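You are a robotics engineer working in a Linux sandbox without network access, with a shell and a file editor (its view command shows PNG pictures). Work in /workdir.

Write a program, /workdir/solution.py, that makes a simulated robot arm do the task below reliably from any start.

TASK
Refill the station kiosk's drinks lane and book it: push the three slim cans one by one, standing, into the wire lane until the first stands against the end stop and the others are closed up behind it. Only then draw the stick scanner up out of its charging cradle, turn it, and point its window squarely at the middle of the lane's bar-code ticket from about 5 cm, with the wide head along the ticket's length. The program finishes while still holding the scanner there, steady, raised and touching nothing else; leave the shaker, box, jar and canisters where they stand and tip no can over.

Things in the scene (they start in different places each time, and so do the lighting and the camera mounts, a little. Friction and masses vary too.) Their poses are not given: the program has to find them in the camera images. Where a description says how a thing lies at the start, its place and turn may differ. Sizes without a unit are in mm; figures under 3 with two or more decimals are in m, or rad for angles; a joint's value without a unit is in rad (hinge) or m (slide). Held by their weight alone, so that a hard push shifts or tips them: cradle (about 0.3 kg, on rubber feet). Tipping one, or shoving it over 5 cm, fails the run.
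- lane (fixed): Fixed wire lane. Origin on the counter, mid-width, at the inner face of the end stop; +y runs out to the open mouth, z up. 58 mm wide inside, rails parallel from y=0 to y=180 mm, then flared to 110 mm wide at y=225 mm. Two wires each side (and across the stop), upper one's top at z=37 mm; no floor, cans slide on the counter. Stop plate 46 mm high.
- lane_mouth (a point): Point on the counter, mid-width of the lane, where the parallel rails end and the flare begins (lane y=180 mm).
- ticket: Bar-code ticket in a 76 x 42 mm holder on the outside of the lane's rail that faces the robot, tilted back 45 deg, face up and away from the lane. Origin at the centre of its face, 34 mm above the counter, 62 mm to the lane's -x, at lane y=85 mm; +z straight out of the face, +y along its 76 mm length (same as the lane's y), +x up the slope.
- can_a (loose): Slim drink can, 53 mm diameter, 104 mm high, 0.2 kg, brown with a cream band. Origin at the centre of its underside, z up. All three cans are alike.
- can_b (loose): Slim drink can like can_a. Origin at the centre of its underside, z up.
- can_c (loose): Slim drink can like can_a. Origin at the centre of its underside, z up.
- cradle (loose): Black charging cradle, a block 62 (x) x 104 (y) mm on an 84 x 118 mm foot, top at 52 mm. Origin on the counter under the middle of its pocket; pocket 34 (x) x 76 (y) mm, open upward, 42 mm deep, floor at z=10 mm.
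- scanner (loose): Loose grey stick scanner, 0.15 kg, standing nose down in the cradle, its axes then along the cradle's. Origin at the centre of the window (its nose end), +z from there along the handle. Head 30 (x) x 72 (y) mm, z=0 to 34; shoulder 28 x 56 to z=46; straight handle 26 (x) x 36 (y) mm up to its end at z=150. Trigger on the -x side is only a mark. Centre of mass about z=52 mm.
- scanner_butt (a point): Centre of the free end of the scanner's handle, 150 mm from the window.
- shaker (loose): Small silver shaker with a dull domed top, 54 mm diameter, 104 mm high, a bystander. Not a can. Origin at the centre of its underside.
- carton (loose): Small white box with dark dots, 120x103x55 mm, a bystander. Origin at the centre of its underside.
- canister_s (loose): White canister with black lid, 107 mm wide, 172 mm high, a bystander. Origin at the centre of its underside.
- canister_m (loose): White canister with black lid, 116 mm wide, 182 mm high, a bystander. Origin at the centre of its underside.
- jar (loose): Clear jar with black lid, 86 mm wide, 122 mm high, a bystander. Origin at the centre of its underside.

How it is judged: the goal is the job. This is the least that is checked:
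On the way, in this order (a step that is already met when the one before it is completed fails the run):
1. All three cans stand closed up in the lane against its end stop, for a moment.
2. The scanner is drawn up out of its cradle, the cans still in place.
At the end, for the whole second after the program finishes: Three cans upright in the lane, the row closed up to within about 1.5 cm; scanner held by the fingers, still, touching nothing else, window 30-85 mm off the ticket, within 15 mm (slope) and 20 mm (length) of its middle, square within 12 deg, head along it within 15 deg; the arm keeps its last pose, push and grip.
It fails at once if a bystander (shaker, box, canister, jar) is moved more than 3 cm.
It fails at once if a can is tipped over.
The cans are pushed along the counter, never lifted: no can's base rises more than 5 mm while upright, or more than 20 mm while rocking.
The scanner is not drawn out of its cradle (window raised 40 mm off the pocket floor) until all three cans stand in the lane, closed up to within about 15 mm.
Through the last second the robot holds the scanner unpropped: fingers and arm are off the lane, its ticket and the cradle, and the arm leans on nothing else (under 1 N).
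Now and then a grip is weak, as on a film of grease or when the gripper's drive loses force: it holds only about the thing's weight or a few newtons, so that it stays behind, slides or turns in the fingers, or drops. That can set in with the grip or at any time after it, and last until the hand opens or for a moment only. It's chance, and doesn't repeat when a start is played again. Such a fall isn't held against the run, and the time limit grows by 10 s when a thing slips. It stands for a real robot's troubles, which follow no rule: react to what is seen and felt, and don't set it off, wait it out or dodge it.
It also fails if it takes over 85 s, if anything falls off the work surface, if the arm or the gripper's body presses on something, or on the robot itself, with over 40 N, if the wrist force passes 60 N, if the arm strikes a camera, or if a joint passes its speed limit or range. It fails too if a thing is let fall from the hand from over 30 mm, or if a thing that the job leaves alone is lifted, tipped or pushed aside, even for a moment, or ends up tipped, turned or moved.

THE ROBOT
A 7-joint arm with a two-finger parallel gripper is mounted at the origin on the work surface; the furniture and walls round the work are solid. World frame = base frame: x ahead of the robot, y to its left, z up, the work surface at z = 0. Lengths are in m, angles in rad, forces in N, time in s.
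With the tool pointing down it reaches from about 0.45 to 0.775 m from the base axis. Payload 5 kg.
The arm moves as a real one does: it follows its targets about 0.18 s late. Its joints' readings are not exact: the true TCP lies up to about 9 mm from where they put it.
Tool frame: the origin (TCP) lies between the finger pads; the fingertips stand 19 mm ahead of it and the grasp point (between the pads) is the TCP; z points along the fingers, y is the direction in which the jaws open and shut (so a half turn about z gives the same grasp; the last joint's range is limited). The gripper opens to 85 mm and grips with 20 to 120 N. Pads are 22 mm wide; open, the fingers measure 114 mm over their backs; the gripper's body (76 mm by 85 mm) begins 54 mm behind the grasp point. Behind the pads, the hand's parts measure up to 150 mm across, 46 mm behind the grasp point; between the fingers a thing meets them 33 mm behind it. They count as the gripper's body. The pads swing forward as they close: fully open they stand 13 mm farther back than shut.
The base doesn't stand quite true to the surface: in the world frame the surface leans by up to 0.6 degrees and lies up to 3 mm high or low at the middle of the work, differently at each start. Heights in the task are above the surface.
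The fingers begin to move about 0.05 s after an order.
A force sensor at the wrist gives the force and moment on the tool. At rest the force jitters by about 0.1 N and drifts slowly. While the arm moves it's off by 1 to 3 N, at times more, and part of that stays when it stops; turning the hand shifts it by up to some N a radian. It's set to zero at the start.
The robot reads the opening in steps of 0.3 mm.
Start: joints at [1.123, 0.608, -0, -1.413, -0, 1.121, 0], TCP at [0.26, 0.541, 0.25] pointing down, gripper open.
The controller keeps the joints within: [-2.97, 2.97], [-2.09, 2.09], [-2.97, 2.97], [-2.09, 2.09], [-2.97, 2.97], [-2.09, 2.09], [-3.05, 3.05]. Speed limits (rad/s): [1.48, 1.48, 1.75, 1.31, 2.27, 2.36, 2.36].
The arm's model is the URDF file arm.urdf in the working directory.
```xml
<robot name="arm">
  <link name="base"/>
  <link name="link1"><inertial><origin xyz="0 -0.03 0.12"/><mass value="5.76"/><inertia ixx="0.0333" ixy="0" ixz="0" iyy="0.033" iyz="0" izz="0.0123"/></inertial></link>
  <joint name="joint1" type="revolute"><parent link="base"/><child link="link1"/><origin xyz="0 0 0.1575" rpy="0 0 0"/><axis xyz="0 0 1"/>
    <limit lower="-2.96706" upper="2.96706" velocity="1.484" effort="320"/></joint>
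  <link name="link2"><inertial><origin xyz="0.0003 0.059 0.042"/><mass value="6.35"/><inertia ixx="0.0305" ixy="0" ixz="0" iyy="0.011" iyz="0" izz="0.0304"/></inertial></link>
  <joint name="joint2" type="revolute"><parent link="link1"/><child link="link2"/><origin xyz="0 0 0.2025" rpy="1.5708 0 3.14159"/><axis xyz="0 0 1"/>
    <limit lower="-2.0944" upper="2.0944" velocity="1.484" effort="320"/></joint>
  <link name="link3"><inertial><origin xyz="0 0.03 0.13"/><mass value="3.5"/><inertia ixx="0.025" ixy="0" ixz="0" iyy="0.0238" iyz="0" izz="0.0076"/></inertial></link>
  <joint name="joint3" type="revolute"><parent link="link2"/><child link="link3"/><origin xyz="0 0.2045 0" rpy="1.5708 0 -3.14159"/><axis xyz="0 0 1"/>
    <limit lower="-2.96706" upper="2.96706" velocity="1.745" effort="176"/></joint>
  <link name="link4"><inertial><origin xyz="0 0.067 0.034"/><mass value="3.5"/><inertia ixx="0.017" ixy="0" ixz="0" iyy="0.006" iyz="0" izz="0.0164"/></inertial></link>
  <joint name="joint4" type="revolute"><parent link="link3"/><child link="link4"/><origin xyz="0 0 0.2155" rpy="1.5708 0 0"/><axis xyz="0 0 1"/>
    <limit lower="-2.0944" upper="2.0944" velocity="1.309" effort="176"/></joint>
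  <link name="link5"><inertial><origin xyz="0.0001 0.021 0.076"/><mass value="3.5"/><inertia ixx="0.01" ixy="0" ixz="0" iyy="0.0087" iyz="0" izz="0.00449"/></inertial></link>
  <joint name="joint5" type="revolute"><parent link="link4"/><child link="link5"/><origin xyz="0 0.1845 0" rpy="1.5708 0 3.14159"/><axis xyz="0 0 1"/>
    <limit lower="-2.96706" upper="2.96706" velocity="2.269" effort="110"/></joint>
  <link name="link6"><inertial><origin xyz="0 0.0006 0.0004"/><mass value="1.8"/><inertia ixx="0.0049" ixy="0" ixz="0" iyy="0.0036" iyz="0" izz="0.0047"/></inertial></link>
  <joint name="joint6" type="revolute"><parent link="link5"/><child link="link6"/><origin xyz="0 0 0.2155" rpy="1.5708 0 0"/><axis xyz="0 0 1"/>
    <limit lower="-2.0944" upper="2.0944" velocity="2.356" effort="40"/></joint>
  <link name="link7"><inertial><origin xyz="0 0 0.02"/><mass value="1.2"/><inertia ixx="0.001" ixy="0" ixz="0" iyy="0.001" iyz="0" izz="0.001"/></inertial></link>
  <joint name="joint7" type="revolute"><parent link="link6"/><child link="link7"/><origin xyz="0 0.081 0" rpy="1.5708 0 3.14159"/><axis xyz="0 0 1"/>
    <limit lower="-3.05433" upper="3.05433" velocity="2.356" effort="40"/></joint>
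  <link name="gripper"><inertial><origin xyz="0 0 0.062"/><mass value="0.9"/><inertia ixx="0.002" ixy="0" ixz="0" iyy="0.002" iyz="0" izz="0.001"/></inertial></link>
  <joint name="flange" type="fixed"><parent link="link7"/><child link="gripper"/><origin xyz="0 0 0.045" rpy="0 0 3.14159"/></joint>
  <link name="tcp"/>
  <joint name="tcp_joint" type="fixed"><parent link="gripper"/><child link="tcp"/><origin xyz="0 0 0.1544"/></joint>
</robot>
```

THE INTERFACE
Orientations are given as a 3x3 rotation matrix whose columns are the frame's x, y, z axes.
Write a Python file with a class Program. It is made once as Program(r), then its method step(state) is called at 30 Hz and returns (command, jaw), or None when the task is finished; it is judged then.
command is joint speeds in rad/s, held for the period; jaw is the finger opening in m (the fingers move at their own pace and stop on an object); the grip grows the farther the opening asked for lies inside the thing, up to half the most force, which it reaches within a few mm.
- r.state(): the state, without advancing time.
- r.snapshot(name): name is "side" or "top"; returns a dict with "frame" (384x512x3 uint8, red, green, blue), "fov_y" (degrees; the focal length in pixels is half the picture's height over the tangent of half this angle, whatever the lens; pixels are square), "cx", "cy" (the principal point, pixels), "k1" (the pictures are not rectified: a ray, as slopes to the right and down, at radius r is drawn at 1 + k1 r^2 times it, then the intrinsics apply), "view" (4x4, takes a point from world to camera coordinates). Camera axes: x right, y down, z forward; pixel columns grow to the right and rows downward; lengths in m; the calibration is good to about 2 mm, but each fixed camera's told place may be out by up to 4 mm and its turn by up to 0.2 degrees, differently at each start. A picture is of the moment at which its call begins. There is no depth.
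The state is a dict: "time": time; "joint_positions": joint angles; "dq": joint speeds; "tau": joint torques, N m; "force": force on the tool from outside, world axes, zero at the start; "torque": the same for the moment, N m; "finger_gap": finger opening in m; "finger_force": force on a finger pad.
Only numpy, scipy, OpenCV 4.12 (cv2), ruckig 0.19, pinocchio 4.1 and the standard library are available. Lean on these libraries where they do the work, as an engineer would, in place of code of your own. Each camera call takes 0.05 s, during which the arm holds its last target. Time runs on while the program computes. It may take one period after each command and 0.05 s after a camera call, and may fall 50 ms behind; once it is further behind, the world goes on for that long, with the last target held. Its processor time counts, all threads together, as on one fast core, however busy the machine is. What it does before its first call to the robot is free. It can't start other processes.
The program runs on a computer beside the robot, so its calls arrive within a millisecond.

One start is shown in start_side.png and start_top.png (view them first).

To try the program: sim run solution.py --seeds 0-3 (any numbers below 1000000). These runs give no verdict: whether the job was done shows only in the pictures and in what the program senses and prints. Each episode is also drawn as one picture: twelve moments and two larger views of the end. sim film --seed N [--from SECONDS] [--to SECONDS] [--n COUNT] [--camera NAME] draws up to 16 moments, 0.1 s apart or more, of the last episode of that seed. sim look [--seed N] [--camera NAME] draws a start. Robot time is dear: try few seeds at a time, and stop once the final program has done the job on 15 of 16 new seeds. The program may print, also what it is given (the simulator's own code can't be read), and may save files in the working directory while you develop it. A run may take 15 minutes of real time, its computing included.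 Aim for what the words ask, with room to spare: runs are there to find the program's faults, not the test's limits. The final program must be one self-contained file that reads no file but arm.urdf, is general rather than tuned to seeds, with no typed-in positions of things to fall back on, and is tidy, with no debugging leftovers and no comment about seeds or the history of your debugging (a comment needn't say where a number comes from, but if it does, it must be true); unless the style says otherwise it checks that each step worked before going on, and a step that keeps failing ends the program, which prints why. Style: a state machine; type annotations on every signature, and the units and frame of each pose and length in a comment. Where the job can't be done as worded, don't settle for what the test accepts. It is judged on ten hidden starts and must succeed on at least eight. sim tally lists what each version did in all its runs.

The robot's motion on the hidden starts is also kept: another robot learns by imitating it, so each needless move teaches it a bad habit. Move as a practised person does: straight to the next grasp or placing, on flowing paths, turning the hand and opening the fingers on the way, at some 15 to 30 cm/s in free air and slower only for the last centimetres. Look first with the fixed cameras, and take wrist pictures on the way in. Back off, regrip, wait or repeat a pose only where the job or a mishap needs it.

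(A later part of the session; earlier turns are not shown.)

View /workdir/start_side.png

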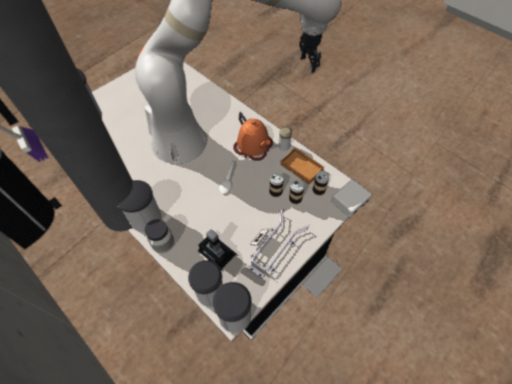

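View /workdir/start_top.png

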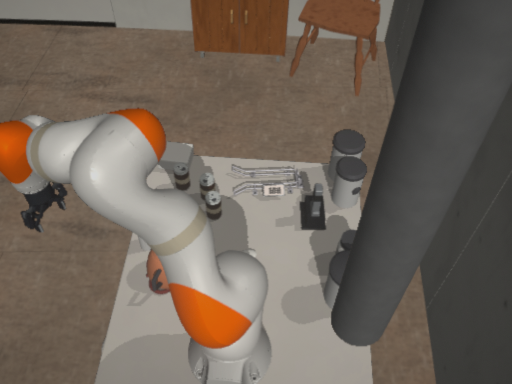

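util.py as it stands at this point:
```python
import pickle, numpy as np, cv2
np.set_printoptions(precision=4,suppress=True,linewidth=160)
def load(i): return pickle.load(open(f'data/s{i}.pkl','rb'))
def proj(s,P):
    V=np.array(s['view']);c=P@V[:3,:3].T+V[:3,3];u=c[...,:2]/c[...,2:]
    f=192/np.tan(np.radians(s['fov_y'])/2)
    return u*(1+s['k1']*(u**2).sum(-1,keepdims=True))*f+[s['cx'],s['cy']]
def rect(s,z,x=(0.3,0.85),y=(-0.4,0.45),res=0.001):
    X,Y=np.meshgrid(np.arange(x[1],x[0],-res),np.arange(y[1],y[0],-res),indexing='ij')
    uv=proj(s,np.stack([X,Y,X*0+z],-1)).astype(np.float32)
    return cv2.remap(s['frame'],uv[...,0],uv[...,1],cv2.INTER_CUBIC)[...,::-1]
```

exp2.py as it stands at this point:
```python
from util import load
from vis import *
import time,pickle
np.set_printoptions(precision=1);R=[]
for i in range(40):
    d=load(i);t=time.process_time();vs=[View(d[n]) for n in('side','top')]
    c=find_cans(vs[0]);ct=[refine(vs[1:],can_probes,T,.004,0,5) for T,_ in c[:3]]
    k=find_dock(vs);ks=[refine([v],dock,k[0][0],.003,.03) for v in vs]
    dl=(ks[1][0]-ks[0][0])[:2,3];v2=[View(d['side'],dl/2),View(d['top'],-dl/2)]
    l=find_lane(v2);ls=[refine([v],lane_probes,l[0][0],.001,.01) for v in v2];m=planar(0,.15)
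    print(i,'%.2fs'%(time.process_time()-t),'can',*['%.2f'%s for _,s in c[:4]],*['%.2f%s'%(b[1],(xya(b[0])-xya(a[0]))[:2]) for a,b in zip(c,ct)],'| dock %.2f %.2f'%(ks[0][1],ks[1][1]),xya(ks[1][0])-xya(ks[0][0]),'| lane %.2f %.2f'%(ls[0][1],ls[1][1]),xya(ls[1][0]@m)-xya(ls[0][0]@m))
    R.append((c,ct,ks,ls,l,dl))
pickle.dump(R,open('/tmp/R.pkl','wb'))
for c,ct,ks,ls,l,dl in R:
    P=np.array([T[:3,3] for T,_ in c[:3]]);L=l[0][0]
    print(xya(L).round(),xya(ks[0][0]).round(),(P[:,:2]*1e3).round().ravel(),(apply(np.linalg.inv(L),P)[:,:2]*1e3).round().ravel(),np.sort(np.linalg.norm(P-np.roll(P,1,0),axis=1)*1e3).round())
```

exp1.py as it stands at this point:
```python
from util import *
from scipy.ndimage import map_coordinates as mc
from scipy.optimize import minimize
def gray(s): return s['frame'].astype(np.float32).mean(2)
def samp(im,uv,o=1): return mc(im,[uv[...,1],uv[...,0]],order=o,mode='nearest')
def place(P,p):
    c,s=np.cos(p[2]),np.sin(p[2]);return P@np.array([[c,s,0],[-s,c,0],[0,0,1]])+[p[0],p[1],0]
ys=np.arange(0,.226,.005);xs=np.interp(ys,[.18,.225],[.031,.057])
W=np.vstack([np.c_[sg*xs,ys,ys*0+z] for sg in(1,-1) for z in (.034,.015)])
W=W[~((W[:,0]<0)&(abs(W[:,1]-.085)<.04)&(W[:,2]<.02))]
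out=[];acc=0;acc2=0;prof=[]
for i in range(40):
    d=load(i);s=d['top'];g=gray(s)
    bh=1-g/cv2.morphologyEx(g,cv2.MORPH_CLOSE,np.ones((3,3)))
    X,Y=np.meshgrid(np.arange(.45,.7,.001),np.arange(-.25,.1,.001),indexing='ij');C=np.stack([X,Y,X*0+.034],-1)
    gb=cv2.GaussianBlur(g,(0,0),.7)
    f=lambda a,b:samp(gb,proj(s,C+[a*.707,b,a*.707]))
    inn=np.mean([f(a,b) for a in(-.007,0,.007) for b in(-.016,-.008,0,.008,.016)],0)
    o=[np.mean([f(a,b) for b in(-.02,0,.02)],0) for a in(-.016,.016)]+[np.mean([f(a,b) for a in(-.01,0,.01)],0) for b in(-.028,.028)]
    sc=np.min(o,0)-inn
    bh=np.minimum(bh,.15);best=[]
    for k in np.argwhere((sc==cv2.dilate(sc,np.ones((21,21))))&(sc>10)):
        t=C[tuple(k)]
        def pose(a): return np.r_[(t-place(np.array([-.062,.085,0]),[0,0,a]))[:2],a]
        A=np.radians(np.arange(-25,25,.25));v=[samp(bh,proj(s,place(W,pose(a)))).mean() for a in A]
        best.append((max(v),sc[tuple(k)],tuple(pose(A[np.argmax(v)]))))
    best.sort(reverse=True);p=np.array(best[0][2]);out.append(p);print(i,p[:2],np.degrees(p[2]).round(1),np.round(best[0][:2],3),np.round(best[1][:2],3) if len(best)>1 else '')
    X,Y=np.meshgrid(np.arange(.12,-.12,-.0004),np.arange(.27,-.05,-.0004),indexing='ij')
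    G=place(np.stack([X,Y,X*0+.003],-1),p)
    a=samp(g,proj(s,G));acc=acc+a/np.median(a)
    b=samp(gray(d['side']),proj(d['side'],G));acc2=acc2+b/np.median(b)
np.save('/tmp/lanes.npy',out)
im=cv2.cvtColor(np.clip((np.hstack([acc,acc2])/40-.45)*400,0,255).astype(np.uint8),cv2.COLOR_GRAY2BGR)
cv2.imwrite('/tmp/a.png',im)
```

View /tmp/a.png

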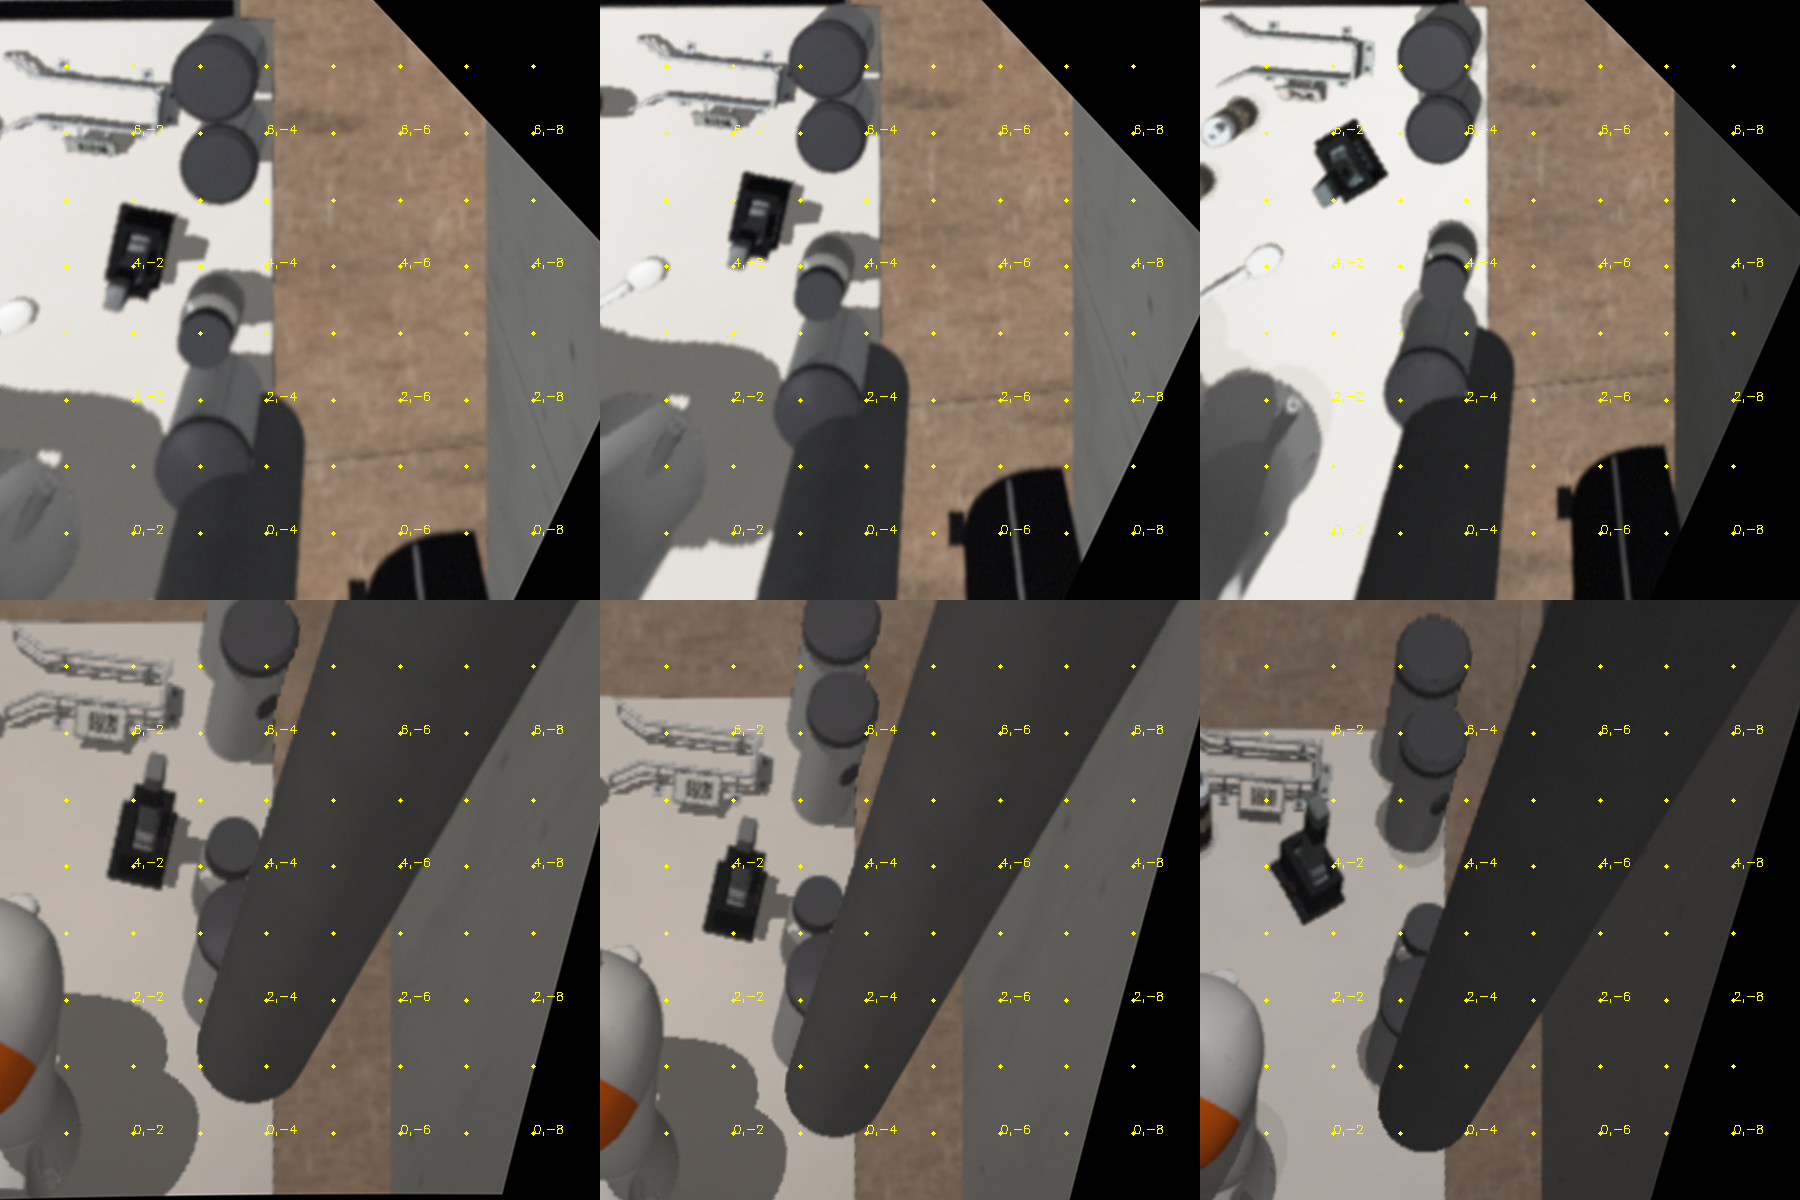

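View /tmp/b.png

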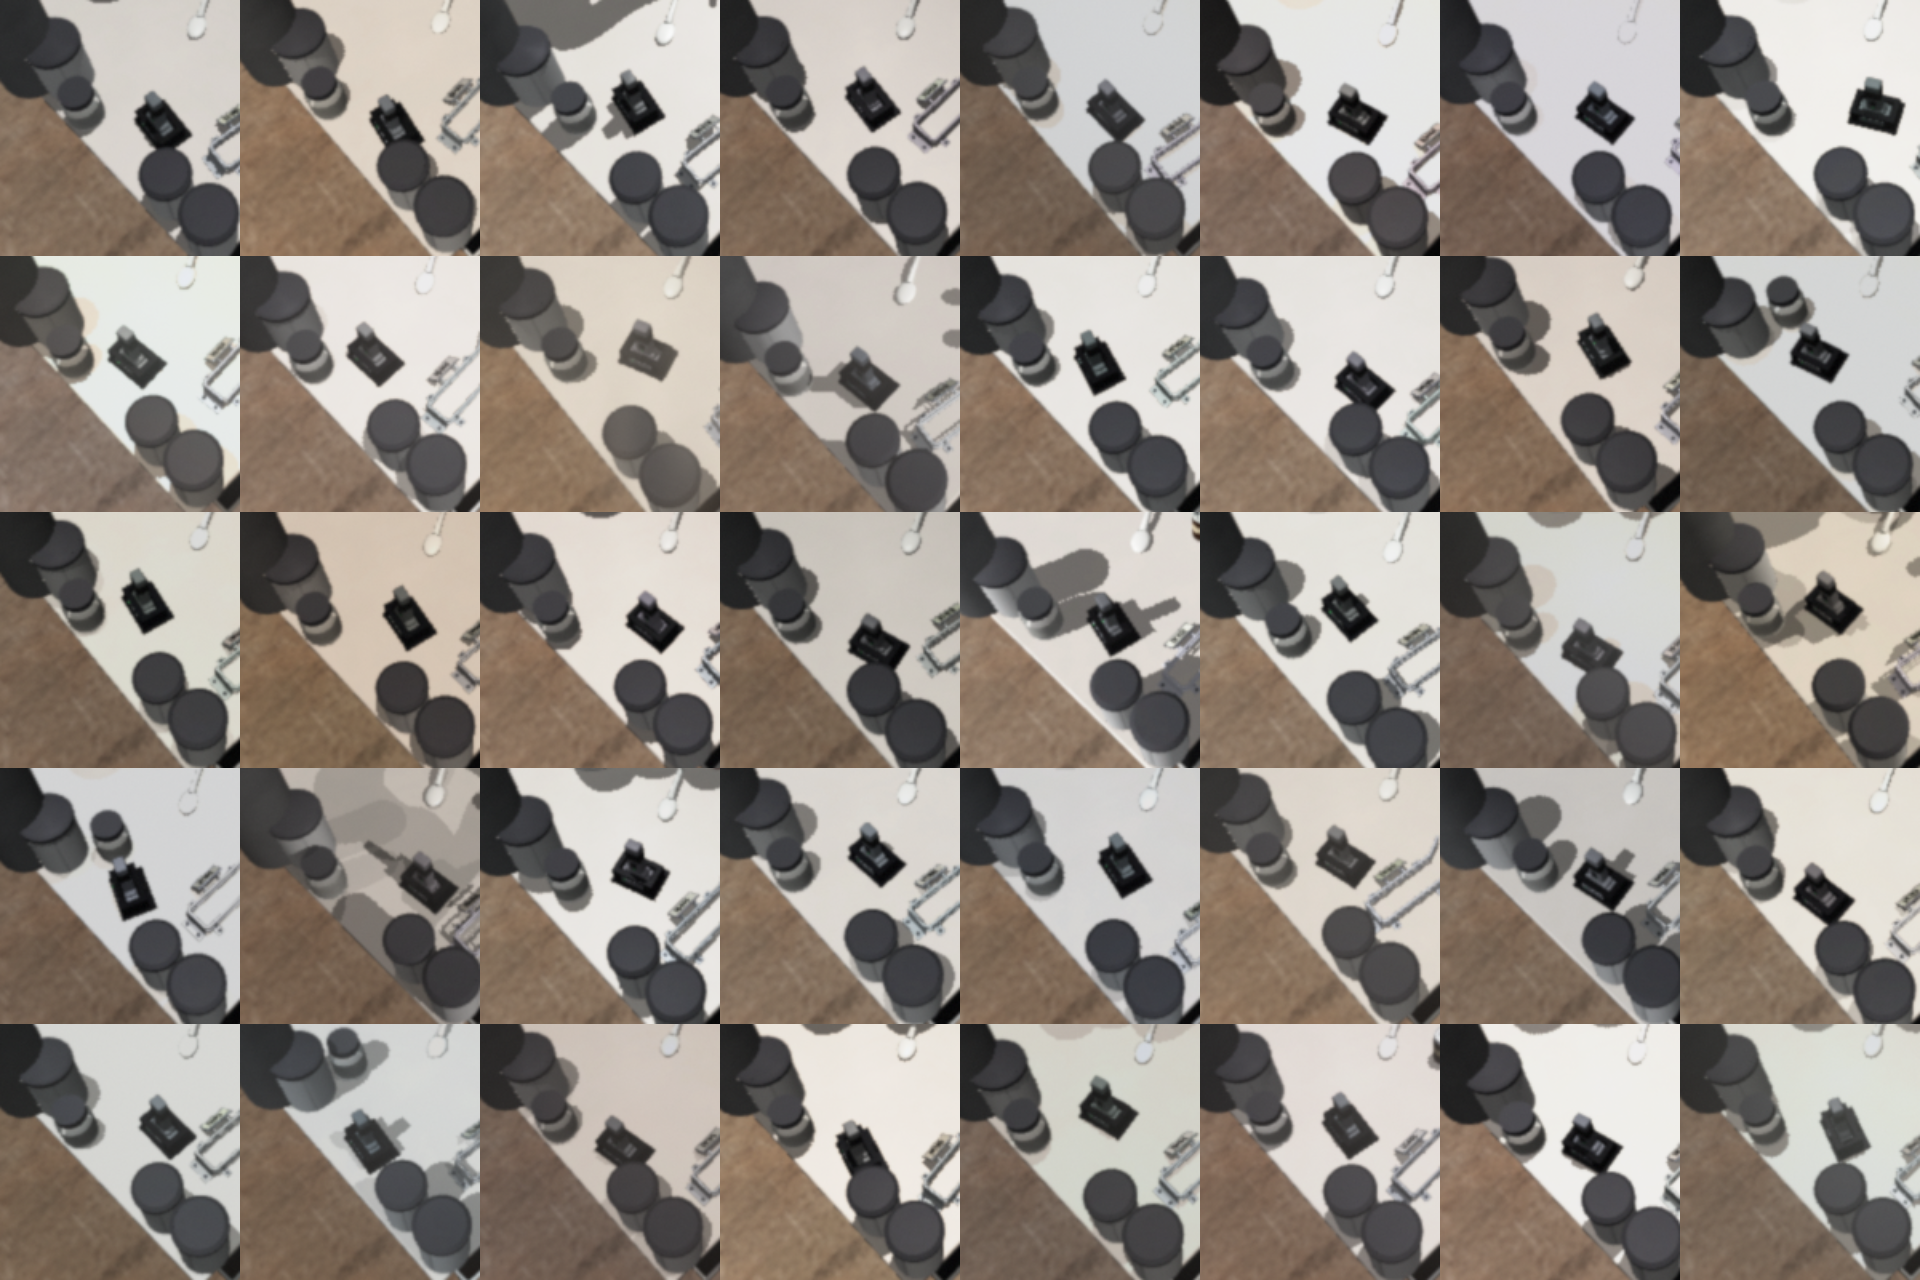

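```bash
cd /workdir; mkdir -p src; cat > src/1_base.py <<'E'
"""Refill the kiosk's drinks lane, then aim the stick scanner at the lane's ticket.

The cans are pushed, never gripped: the half-open fingers form a fork behind each can.
The scanner is gripped at a slant, since the arm cannot fold enough to aim it along the tool axis.

Units: m, rad, s and N throughout. A pose is a 4x4 matrix. Frames:
  base     where the joint readings put the hand
  counter  the world as the cameras see it, with z = 0 on the counter
  tool     origin at the TCP, z along the fingers, y across the jaws
  lane, ticket, can, cradle, scanner, carton: each thing's own frame, as in the task
"""
from __future__ import annotations

import itertools
from enum import Enum, auto
from typing import Any, Callable, Generator, NamedTuple, Sequence

import cv2
import numpy as np
import pinocchio as pin
from numpy.typing import ArrayLike
from scipy.ndimage import convolve1d
from scipy.spatial.transform import Rotation, Slerp

Array = np.ndarray
X, Y, Z = np.eye(3)
PERIOD = 1 / 30  # s


# ---------------------------------------------------------------- geometry

def unit(v: Array) -> Array:
    return v / np.maximum(np.linalg.norm(v, axis=-1, keepdims=True), 1e-9)


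def planar(x: ArrayLike, y: ArrayLike, yaw: ArrayLike = 0.0) -> Array:
    """Pose, or stack of poses, at x, y (m) turned by yaw (rad) about z."""
    x, y, yaw = np.broadcast_arrays(x, y, yaw)
    pose = np.tile(np.eye(4), x.shape + (1, 1))
    pose[..., 0, 0] = pose[..., 1, 1] = np.cos(yaw)
    pose[..., 1, 0], pose[..., 0, 1] = np.sin(yaw), -np.sin(yaw)
    pose[..., 0, 3], pose[..., 1, 3] = x, y
    return pose


def shift(vector: ArrayLike) -> Array:
    """Pose, or stack of poses, translated by vector (m)."""
    pose = np.tile(np.eye(4), np.shape(vector)[:-1] + (1, 1))
    pose[..., :3, 3] = vector
    return pose


def turn(rotvec: Array) -> Array:
    """Pose, or stack of poses, turned by a rotation vector (rad)."""
    pose = np.tile(np.eye(4), rotvec.shape[:-1] + (1, 1))
    pose[..., :3, :3] = Rotation.from_rotvec(rotvec).as_matrix()
    return pose


def place(pose: Array, points: ArrayLike) -> Array:
    """Points (m) taken from the pose's own frame to its parent frame."""
    return points @ pose[:3, :3].T + pose[:3, 3]


def local(pose: Array, points: Array) -> Array:
    """Points (m) taken from the pose's parent frame to its own frame."""
    return (points - pose[:3, 3]) @ pose[:3, :3]


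def angle_between(a: Array, b: Array) -> float:
    """Turn (rad) between two poses given in one frame."""
    return float(np.arccos(np.clip((np.sum(a[:3, :3] * b[:3, :3]) - 1) / 2, -1, 1)))


def mesh(*axes: ArrayLike) -> list[Array]:
    return [values.ravel() for values in np.meshgrid(*axes)]


def block(size_x: float, size_y: float, z_from: float, z_to: float, y: float = 0.0) -> Array:
    """A box (m, in its owner's frame), as the 4x4 matrix that maps the cube [-1, 1]^3 on to it."""
    half_sizes = [size_x / 2, size_y / 2, (z_to - z_from) / 2, 1]
    return shift([0, y, (z_from + z_to) / 2]) @ np.diag(half_sizes)


def block_distance(box: Array, points: Array) -> Array:
    """Distance (m) from a box to points given in the same frame; zero inside it."""
    half_sizes = np.linalg.norm(box[:3, :3], axis=0)
    beyond = np.abs((points - box[:3, 3]) @ (box[:3, :3] / half_sizes)) - half_sizes
    return np.linalg.norm(np.maximum(beyond, 0), axis=-1)


# ---------------------------------------------------------------- the things and the robot

CAN_COUNT = 3
CAN_RADIUS, CAN_HEIGHT = 0.0265, 0.104  # m
MOUTH_Y, FLARE_Y = 0.180, 0.225  # m, lane y where the flare begins and ends
WIRE_X, FLARE_X = 0.032, 0.058  # m, lane |x| of the wires' middle there
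TICKET = shift([-0.062, 0.085, 0.034]) @ turn(-np.pi / 4 * Y)  # pose in the lane frame, m
DOCKED = shift(0.010 * Z)  # pose of the docked scanner in the cradle frame, m
# Boxes, m, each in its thing's own frame.
SCANNER = np.array([block(0.030, 0.072, 0, 0.034), block(0.028, 0.056, 0.034, 0.046),
                    block(0.026, 0.036, 0.046, 0.150)])
CRADLE = np.array([block(0.084, 0.118, 0, 0.008), block(0.062, 0.104, 0.008, 0.052)])
CARTON = block(0.120, 0.103, 0, 0.055)

JAW_MAX = 0.085  # m
PAD_HALF_WIDTH = 0.011  # m, tool x
FINGER_LINK, FINGER_SPREAD = 0.0568, 0.037  # m: a finger's link, and its tool y extent when open


def fingertip(gap: float) -> float:
    """Tool z (m) of the fingertips, which swing back as the gap (m) opens."""
    spread = FINGER_SPREAD - (JAW_MAX - gap) / 2
    return 0.019 - FINGER_LINK + float(np.sqrt(FINGER_LINK ** 2 - spread ** 2))


def finger_blocks(gap: float) -> Array:
    """Boxes (m, tool frame) of the pad, its holder and the linkage of each finger, at a gap (m)."""
    face, tip = gap / 2, fingertip(gap)
    finger = np.array([block(0.022, 0.008, tip - 0.038, tip, face + 0.004),
                       block(0.016, 0.013, tip - 0.045, tip - 0.018, face + 0.008),
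                       block(0.036, 0.030, tip - 0.095, tip - 0.042, face + 0.016)])
    return np.vstack([finger, turn(np.pi * Z) @ finger])


HAND_BODY = block(0.076, 0.085, -0.154, -0.054)  # m, tool frame


class Arm:
    """Kinematics. Joint 3, which swings the elbow, is set freely and the other six are solved."""
    SOLVED = [0, 1, 3, 4, 5, 6]

    def __init__(self) -> None:
        self.model = pin.buildModelFromUrdf("arm.urdf")
        self.data = self.model.createData()
        self.tcp = self.model.getFrameId("tcp")

    def pose(self, q: Array) -> Array:
        """Tool pose (m, base frame) at joint angles q (rad)."""
        pin.framesForwardKinematics(self.model, self.data, q)
        return self.data.oMf[self.tcp].homogeneous

    def solve(self, pose: Array, swing: float, near: Array, steps: int = 25) -> Array:
        """Joint angles (rad) close to `near` for a tool pose (m, base frame) and joint 3 (rad)."""
        q = near.copy()
        q[2] = swing
        for _ in range(steps):
            now = self.pose(q)
            error = np.r_[pose[:3, 3] - now[:3, 3], pin.log3(pose[:3, :3] @ now[:3, :3].T)]
            if error @ error < 1e-11:
                break
            jacobian = pin.computeFrameJacobian(self.model, self.data, q, self.tcp,
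                                                pin.LOCAL_WORLD_ALIGNED)[:, self.SOLVED]
            change = jacobian.T @ np.linalg.solve(jacobian @ jacobian.T + 1e-5 * np.eye(6), error)
            q[self.SOLVED] += change / max(1.0, np.abs(change).max() / 0.4)
        return q

    def margin(self, q: Array) -> float:
        """How far (rad) q is from the nearest joint limit, a straight elbow or a straight wrist."""
        return float(min((self.model.upperPositionLimit - np.abs(q)).min(), -q[3] - 0.2, q[5] - 0.2))


E
cat > src/2_vision.py <<'E'
# ---------------------------------------------------------------- vision

REACH_X, REACH_Y = (0.30, 0.80), (-0.42, 0.42)  # m, counter frame: the area that is searched
REACH_MIDDLE = np.array([np.mean(REACH_X), np.mean(REACH_Y), 0])  # m, counter frame
PROBE_SPAN = 0.003  # m from an edge to the points compared across it, about one pixel
GLARE = 0.0013  # m by which a bright background eats into a dark outline


class Probes(NamedTuple):
    """How a thing should look: points[0] are darker than their partners in points[1:]."""
    points: Array  # (2 or 3, n, 3), m, in the thing's frame
    contrast: float  # a clear difference, as a share of the picture's brightness range


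Model = Callable[[Array], Probes]  # from the camera's place (m, the thing's frame)


class Fit(NamedTuple):
    pose: Array  # m, counter frame
    score: float  # 1 where every probe shows clear contrast, about 0 where nothing matches


class View:
    """One picture, in which models are matched at trial poses."""
    ZOOM = 3

    def __init__(self, shot: dict[str, Any], correction: Array) -> None:
        # correction: m, from the camera's told place to its place in the counter frame
        self.view = np.asarray(shot["view"]) @ shift(-correction)  # counter to camera frame, m
        self.eye = np.linalg.inv(self.view)[:3, 3]  # m, counter frame
        grey = cv2.transform(shot["frame"].astype(np.float32), np.full((1, 3), 1 / 3))
        black, white = map(float, np.percentile(grey[::4, ::4], [0.5, 95]))
        self.image = cv2.resize((grey - black) / (white - black), None, fx=self.ZOOM, fy=self.ZOOM,
                                interpolation=cv2.INTER_CUBIC)
        self.focal = float(len(self.image) / 2 / np.tan(np.radians(shot["fov_y"]) / 2))  # pixels
        self.centre = [float((shot[key] + 0.5) * self.ZOOM - 0.5) for key in ("cx", "cy")]  # pixels
        self.k1 = float(shot["k1"])

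    def brightness(self, poses: Array, points: Array) -> Array:
        """Brightness at a thing's points (m, own frame), a row per pose (m, counter frame)."""
        to_camera = (self.view @ poses).astype(np.float32).reshape(-1, 4, 4)
        rays = to_camera[:, :3, :3] @ points.T.astype(np.float32) + to_camera[:, :3, 3:]
        right, down = rays[:, 0] / rays[:, 2], rays[:, 1] / rays[:, 2]
        scale = self.focal * (1 + self.k1 * (right * right + down * down))
        return cv2.remap(self.image, right * scale + self.centre[0], down * scale + self.centre[1],
                         cv2.INTER_LINEAR)

    def match(self, poses: Array, probes: Probes) -> Array:
        """The score of each pose (m, counter frame)."""
        if not probes.points.size:
            return np.zeros(poses.size // 16)
        grey = self.brightness(poses, probes.points.reshape(-1, 3))
        grey = grey.reshape(len(grey), len(probes.points), -1)
        return np.tanh((grey[:, 1:].min(axis=1) - grey[:, 0]) / probes.contrast).mean(axis=1)


def across(points: Array, along: Array, toward: Array, eye: Array) -> Array:
    """Unit vectors square to an edge and to the line of sight, on the side given by `toward`."""
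    normal = unit(np.cross(along, eye - points))
    return np.where((normal * toward).sum(axis=-1, keepdims=True) < 0, -normal, normal)


def covered(boxes: Array, points: Array, eye: Array) -> Array:
    """Whether the line of sight through each point meets a box (all m, in one frame)."""
    hit = np.zeros(len(points), bool)
    for to_cube in np.linalg.inv(boxes):
        start = place(to_cube, points)
        crossings = np.array([-1 - start, 1 - start]) / (place(to_cube, eye) - start + 1e-12)
        hit |= crossings.min(axis=0).max(axis=1) < crossings.max(axis=0).min(axis=1)
    return hit


def outline(boxes: Array, eye: Array, screens: Array = np.empty((0, 4, 4))) -> Probes:
    """The silhouette of dark boxes, less the parts that overlap `screens` (all m, in one frame)."""
    points, along, outward = [], [], []
    for box, axis, a, b in itertools.product(boxes, range(3), (-1, 1), (-1, 1)):
        count = max(1, int(np.linalg.norm(box[:3, axis]) / PROBE_SPAN))
        corner = a * box[:3, axis - 1] + b * box[:3, axis - 2]
        steps = (2 * np.arange(count)[:, None] + 1) / count - 1
        points.append(box[:3, 3] + corner + steps * box[:3, axis])
        along += [box[:3, axis]] * count
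        outward += [corner] * count
    edge = np.vstack(points)
    normal = across(edge, np.array(along), np.array(outward), eye)
    seen = ~covered(boxes, edge + 0.0003 * normal, eye)
    seen &= ~covered(np.vstack([boxes, screens]), edge + PROBE_SPAN * normal, eye)
    edge = edge - GLARE * normal
    return Probes(np.array([edge - PROBE_SPAN * normal, edge + PROBE_SPAN * normal])[:, seen], 0.5)


def can_model(eye: Array) -> Probes:
    """The borders of an upright can's two brown bands."""
    facing = np.arctan2(eye[1], eye[0])
    front = planar(0, 0, facing + np.linspace(-1.1, 1.1, 9))[:, :3, 0]
    sides = planar(0, 0, facing + np.repeat([-np.pi / 2, np.pi / 2], 5))[:, :3, 0]
    heights = np.tile([0.015, 0.025, 0.035, 0.076, 0.086], 2)[:, None]  # m, can z
    points, normals = [(CAN_RADIUS - GLARE) * sides + heights * Z], [sides]
    for height, lighter in ((0.008, -Z), (0.044, Z), (0.069, -Z), (0.093, Z)):  # m, can z
        points.append(CAN_RADIUS * front + height * Z)
        normals.append(across(points[-1], np.cross(Z, front), lighter, eye))
    edge, span = np.vstack(points), PROBE_SPAN * np.vstack(normals)
    return Probes(np.array([edge - span, edge + span]), 0.3)


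def dock_model(eye: Array) -> Probes:
    """The cradle with the scanner standing in it."""
    return outline(np.vstack([CRADLE, DOCKED @ SCANNER[2:]]), eye)


def carton_model(eye: Array) -> Probes:
    """The borders of the carton's shaded sides."""
    points, normals = [], []
    for axis, sign in itertools.product((0, 1), (-1, 1)):
        out, level, up = sign * CARTON[:3, axis], CARTON[:3, 1 - axis], CARTON[:3, 2]
        if unit(out) @ unit(eye - out) > 0.35:
            for (border, along), side in itertools.product(((up, level), (level, up)), (-1, 1)):
                steps = np.linspace(-0.85, 0.85, int(np.linalg.norm(along) / 0.006))[:, None]
                points.append(CARTON[:3, 3] + out + side * border + steps * along)
                normals.append(across(points[-1], along, side * border, eye))
    edge, span = np.vstack(points), 1.5 * PROBE_SPAN * np.vstack(normals)
    return Probes(np.array([edge - span, edge + span]), 0.1)


def barcode_model(eye: Array) -> Probes:
    """The dark bar code within the ticket's light margin; it looks the same from any place."""
    u, v = (values[:, None] for values in mesh([-1, 1], np.linspace(-1, 1, 8)))
    points = np.array([0.007 * u * X + 0.017 * v * Y, 0.015 * u * X + 0.017 * v * Y,
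                       0.007 * u * X + 0.026 * np.sign(v) * Y]) - 0.004 * Y  # m, ticket frame
    return Probes(place(TICKET, points), 0.2)


def lane_marks_model(eye: Array) -> Probes:
    """The bar code and the six dark screws that hold the lane down."""
    screws = np.array([[side * x, y, 0.005] for side in (-1, 1)
                       for x, y in ((0.046, 0.022), (0.046, 0.150), (0.018, -0.020))])  # m, lane frame
    spokes = 0.006 * planar(0, 0, np.arange(8) * np.pi / 8)[:, :3, 0]  # m, lane frame
    dark, span = np.repeat(screws, len(spokes), axis=0), np.tile(spokes, (len(screws), 1))
    return Probes(np.hstack([[dark, dark + span, dark - span], barcode_model(eye).points]), 0.2)


def lane_model(eye: Array) -> Probes:
    """The lane's marks, and its wires and posts, which are thin dark lines from the robot's side."""
    points, normals = [], []
    y = np.r_[np.arange(0.005, MOUTH_Y, 0.010), np.arange(MOUTH_Y + 0.003, FLARE_Y, 0.006)]  # m, lane y
    for side in (-1, 1):
        x = side * np.interp(y, [MOUTH_Y, FLARE_Y], [WIRE_X, FLARE_X])  # m, lane x
        seen = (side > 0) | (np.abs(y - TICKET[1, 3]) > 0.04)
        for height in (0.0135, 0.033):  # m, lane z
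            wire = np.c_[x, y, np.full_like(y, height)]
            points.append(wire[seen])
            normals.append(across(wire, np.gradient(wire, axis=0), Z, eye)[seen])
        points.append(np.transpose(mesh([side * WIRE_X], [0.022, 0.150], [0.010, 0.020, 0.025])))
        normals.append(across(points[-1], Z, Y, eye))
    dark, span = np.vstack(points), 0.005 * np.vstack(normals)
    return Probes(np.hstack([[dark, dark + span, dark - span], lane_marks_model(eye).points]), 0.2)


def refine(views: Sequence[View], model: Model, pose: Array, steps: ArrayLike, levels: int = 4) -> Fit:
    """Best match within about four steps of a pose (m, counter frame), on ever finer grids.

    steps: along x, y, z (m) and about x, y, z (rad) of the thing's frame; zero keeps it as it is.
    """
    probes = [model(local(pose, view.eye)) for view in views]
    grid = np.transpose(mesh(*[step * np.array([0, -1, 1, -2, 2]) if step else [0.0] for step in steps]))
    for level in range(levels):
        trials = pose @ shift(grid[:, :3] / 2 ** level) @ turn(grid[:, 3:] / 2 ** level)
        scores = np.mean([view.match(trials, p) for view, p in zip(views, probes)], axis=0)
        pose = trials[scores.argmax()]
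    return Fit(pose, float(scores.max()))


def flat(step: float, yaw_step: float = 0.0) -> list[float]:
    """Steps (m, rad) for `refine` that keep a thing on the counter."""
    return [step, step, 0, 0, 0, yaw_step]


def best(fits: Sequence[Fit]) -> Fit:
    return max(fits, key=lambda fit: fit.score)


def counter_grid(step: float) -> Array:
    """Poses (m, counter frame) every `step` (m) over the searched area."""
    return planar(*mesh(np.arange(*REACH_X, step), np.arange(*REACH_Y, step)))


def peaks(poses: Array, scores: Array, count: int, apart: float) -> list[Array]:
    """The best-scoring poses (m, counter frame) that lie at least `apart` (m) from each other."""
    found = []
    for _ in range(count):
        found.append(poses[scores.argmax()])
        scores = np.where(np.linalg.norm(poses[:, :3, 3] - found[-1][:3, 3], axis=1) < apart, -1, scores)
    return found


def sweep(views: Sequence[View], model: Model, places: Array, turns: Array, count: int) -> list[Array]:
    """The best few poses (m, counter frame) out of every place combined with every turn."""
    trials = [places @ turned for turned in turns]
    scores = [np.mean([view.match(poses, model(local(turned, view.eye - REACH_MIDDLE)))
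                       for view in views], axis=0) for poses, turned in zip(trials, turns)]
    return peaks(np.vstack(trials), np.hstack(scores), count, 0.012)


def find_cans(view: View) -> list[Fit]:
    """The three most can-like things in a picture, best first."""
    places = counter_grid(0.004)
    scores = view.match(places, can_model(view.eye - REACH_MIDDLE))
    fits = [refine([view], can_model, pose, flat(0.002)) for pose in peaks(places, scores, 6, 0.045)]
    return sorted(fits, key=lambda fit: -fit.score)[:CAN_COUNT]


def find_cradle(views: Sequence[View]) -> Fit:
    places = counter_grid(0.005)
    core = 0.025 * np.array([X, -X, Y, -Y]) + 0.03 * Z  # m, cradle frame: black at any turn
    darkest = np.argsort(sum(view.brightness(places, core).mean(axis=1) for view in views))[:500]
    rough = sweep(views, dock_model, places[darkest], planar(0, 0, np.arange(18) * np.pi / 18), 3)
    return best([refine(views, dock_model, pose, flat(0.003, 0.06)) for pose in rough])


def find_lane(view: View) -> Fit:
    """Try the whole lane, its ticket toward the robot, about each spot that looks like a bar code."""
    places, to_lane = counter_grid(0.004), planar(*-TICKET[:2, 3])
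    spots = peaks(places, view.match(places @ to_lane, barcode_model(view.eye)), 12, 0.02)
    spots = [refine([view], barcode_model, spot @ to_lane, flat(0.002), 2).pose for spot in spots]
    nudges = planar(*TICKET[:2, 3]) @ planar([-0.002, 0, 0.002], 0)
    turns = planar(0, 0, np.radians(np.arange(-30, 31, 1.5))) @ to_lane
    rough = sweep([view], lane_model, np.vstack([spot @ nudges for spot in spots]), turns, 3)
    return best([refine([view], lane_model, pose, flat(0.0015, 0.012)) for pose in rough])


def find_carton(views: Sequence[View]) -> Fit:
    rough = sweep(views, carton_model, counter_grid(0.008), planar(0, 0, np.arange(12) * np.pi / 12), 4)
    return best([refine(views, carton_model, pose, flat(0.003, 0.06), 3) for pose in rough])


def find_hand(views: Sequence[View], near: Array, gap: float) -> Fit:
    """The tool's pose, seen close to `near` (m, counter frame) with the fingers at a gap (m)."""
    def model(eye: Array) -> Probes:
        return outline(finger_blocks(gap), eye, block(0.10, 0.17, -0.2, -0.075)[None])
    return refine(views, model, near, [0.004, 0.004, 0.004, 0, 0, 0], 5)


E
cat src/1_base.py src/2_vision.py > lib.py
cat > exp4.py <<'E'
from util import load
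from lib import *
import time,pickle
cv2.setNumThreads(1)
np.set_printoptions(precision=1);R=[];S=[];ims=[]
def xya(T): return np.array([T[0,3]*1e3,T[1,3]*1e3,np.degrees(np.arctan2(T[1,0],T[0,0]))])
arm=Arm()
for i in range(40):
    d=load(i);t=time.process_time();vs=[View(d[n],np.zeros(3)) for n in('side','top')]
    k=find_cradle(vs);ks=[refine([v],dock_model,k.pose,flat(.003,.03)) for v in vs]
    dl=(ks[1].pose-ks[0].pose)[:3,3];vs=[View(d['side'],dl/2),View(d['top'],-dl/2)]
    c=find_cans(vs[0]);ct=[refine(vs[1:],can_model,T,flat(.002)) for T,_ in c]
    l=find_lane(vs[1]);ls=refine(vs[:1],lane_marks_model,l.pose,flat(.002));b=find_carton(vs)
    rays=[(v.eye-k.pose[:3,3])/v.eye[2] for v in vs];e=rays[0]-rays[1];h=dl@e/(e@e);rest=dl-h*e
    v3=[View(d['side'],rest/2-h*Z),View(d['top'],-rest/2-h*Z)]
    F=arm.pose(d['state']['joint_positions']);hd=find_hand(v3,F,.085);off=(F-hd.pose)[:3,3]*1e3
    cd=np.mean([xya(y[0])-xya(x[0]) for x,y in zip(c,ct) if y[1]>.5],0)
    print(i,'%.2fs'%(time.process_time()-t),'can',*['%.2f'%s for _,s in c],cd[:2],'| dock %.2f %.2f'%(ks[0][1],ks[1][1]),xya(ks[1][0])-xya(ks[0][0]),'| lane %.2f %.2f'%(l[1],ls[1]),(xya(l[0])-xya(ls[0]))[:2],'box %.2f'%b[1],xya(b[0]).round(),'h %.1f hand %.2f'%(h*1e3,hd[1]),off)
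    S.append(np.r_[cd[:2],xya(ks[1][0])-xya(ks[0][0]),(xya(l[0])-xya(ls[0]))[:2],h*1e3,off]);R.append(([x[0] for x in c],ls[0],ks[0][0],b[0]))
    if i<4:
      for v in v3:
        P=outline(finger_blocks(.085), local(hd.pose,v.eye), block(0.10, 0.17, -0.2, -0.075)[None]).points.mean(0)
        cc=place(v.view@hd.pose,P);u=cc[:,:2]/cc[:,2:];u=u*(1+v.k1*(u*u).sum(1,keepdims=True))*v.focal+v.centre
        o=(u.mean(0)-90).astype(int);im=cv2.cvtColor(cv2.resize(np.clip(v.image[o[1]:o[1]+180,o[0]:o[0]+180]*400,0,255).astype(np.uint8),None,fx=2.5,fy=2.5),cv2.COLOR_GRAY2BGR)
        for p in (u-o+.5)*2.5: cv2.circle(im,tuple(p.astype(int)),1,(0,0,255),-1)
        ims.append(im)
cv2.imwrite('/tmp/a.png',np.vstack([np.hstack(ims[::2]),np.hstack(ims[1::2])]))
print(np.mean(S,0),np.std(S,0));pickle.dump(R,open('/tmp/R2.pkl','wb'))
E
python exp4.py
```

View /tmp/a.png

```text
Traceback (most recent call last):
  File "/workdir/exp4.py", line 13, in <module>
    l=find_lane(vs[1]);ls=refine(vs[:1],lane_marks_model,l.pose,flat(.002));b=find_carton(vs)
                                                                              ~~~~~~~~~~~^^^^
  File "/workdir/lib.py", line 393, in find_carton
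    rough = sweep(views, carton_model, counter_grid(0.008), planar(0, 0, np.arange(12) * np.pi / 12), 4)
  File "/workdir/lib.py", line 360, in sweep
    scores = [np.mean([view.match(poses, model(local(turned, view.eye - REACH_MIDDLE)))
                                         ~~~~~^^^^^^^^^^^^^^^^^^^^^^^^^^^^^^^^^^^^^^^^
  File "/workdir/lib.py", line 282, in carton_model
    edge, span = np.vstack(points), 1.5 * PROBE_SPAN * np.vstack(normals)
                 ~~~~~~~~~^^^^^^^^
ValueError: need at least one array to concatenate
```

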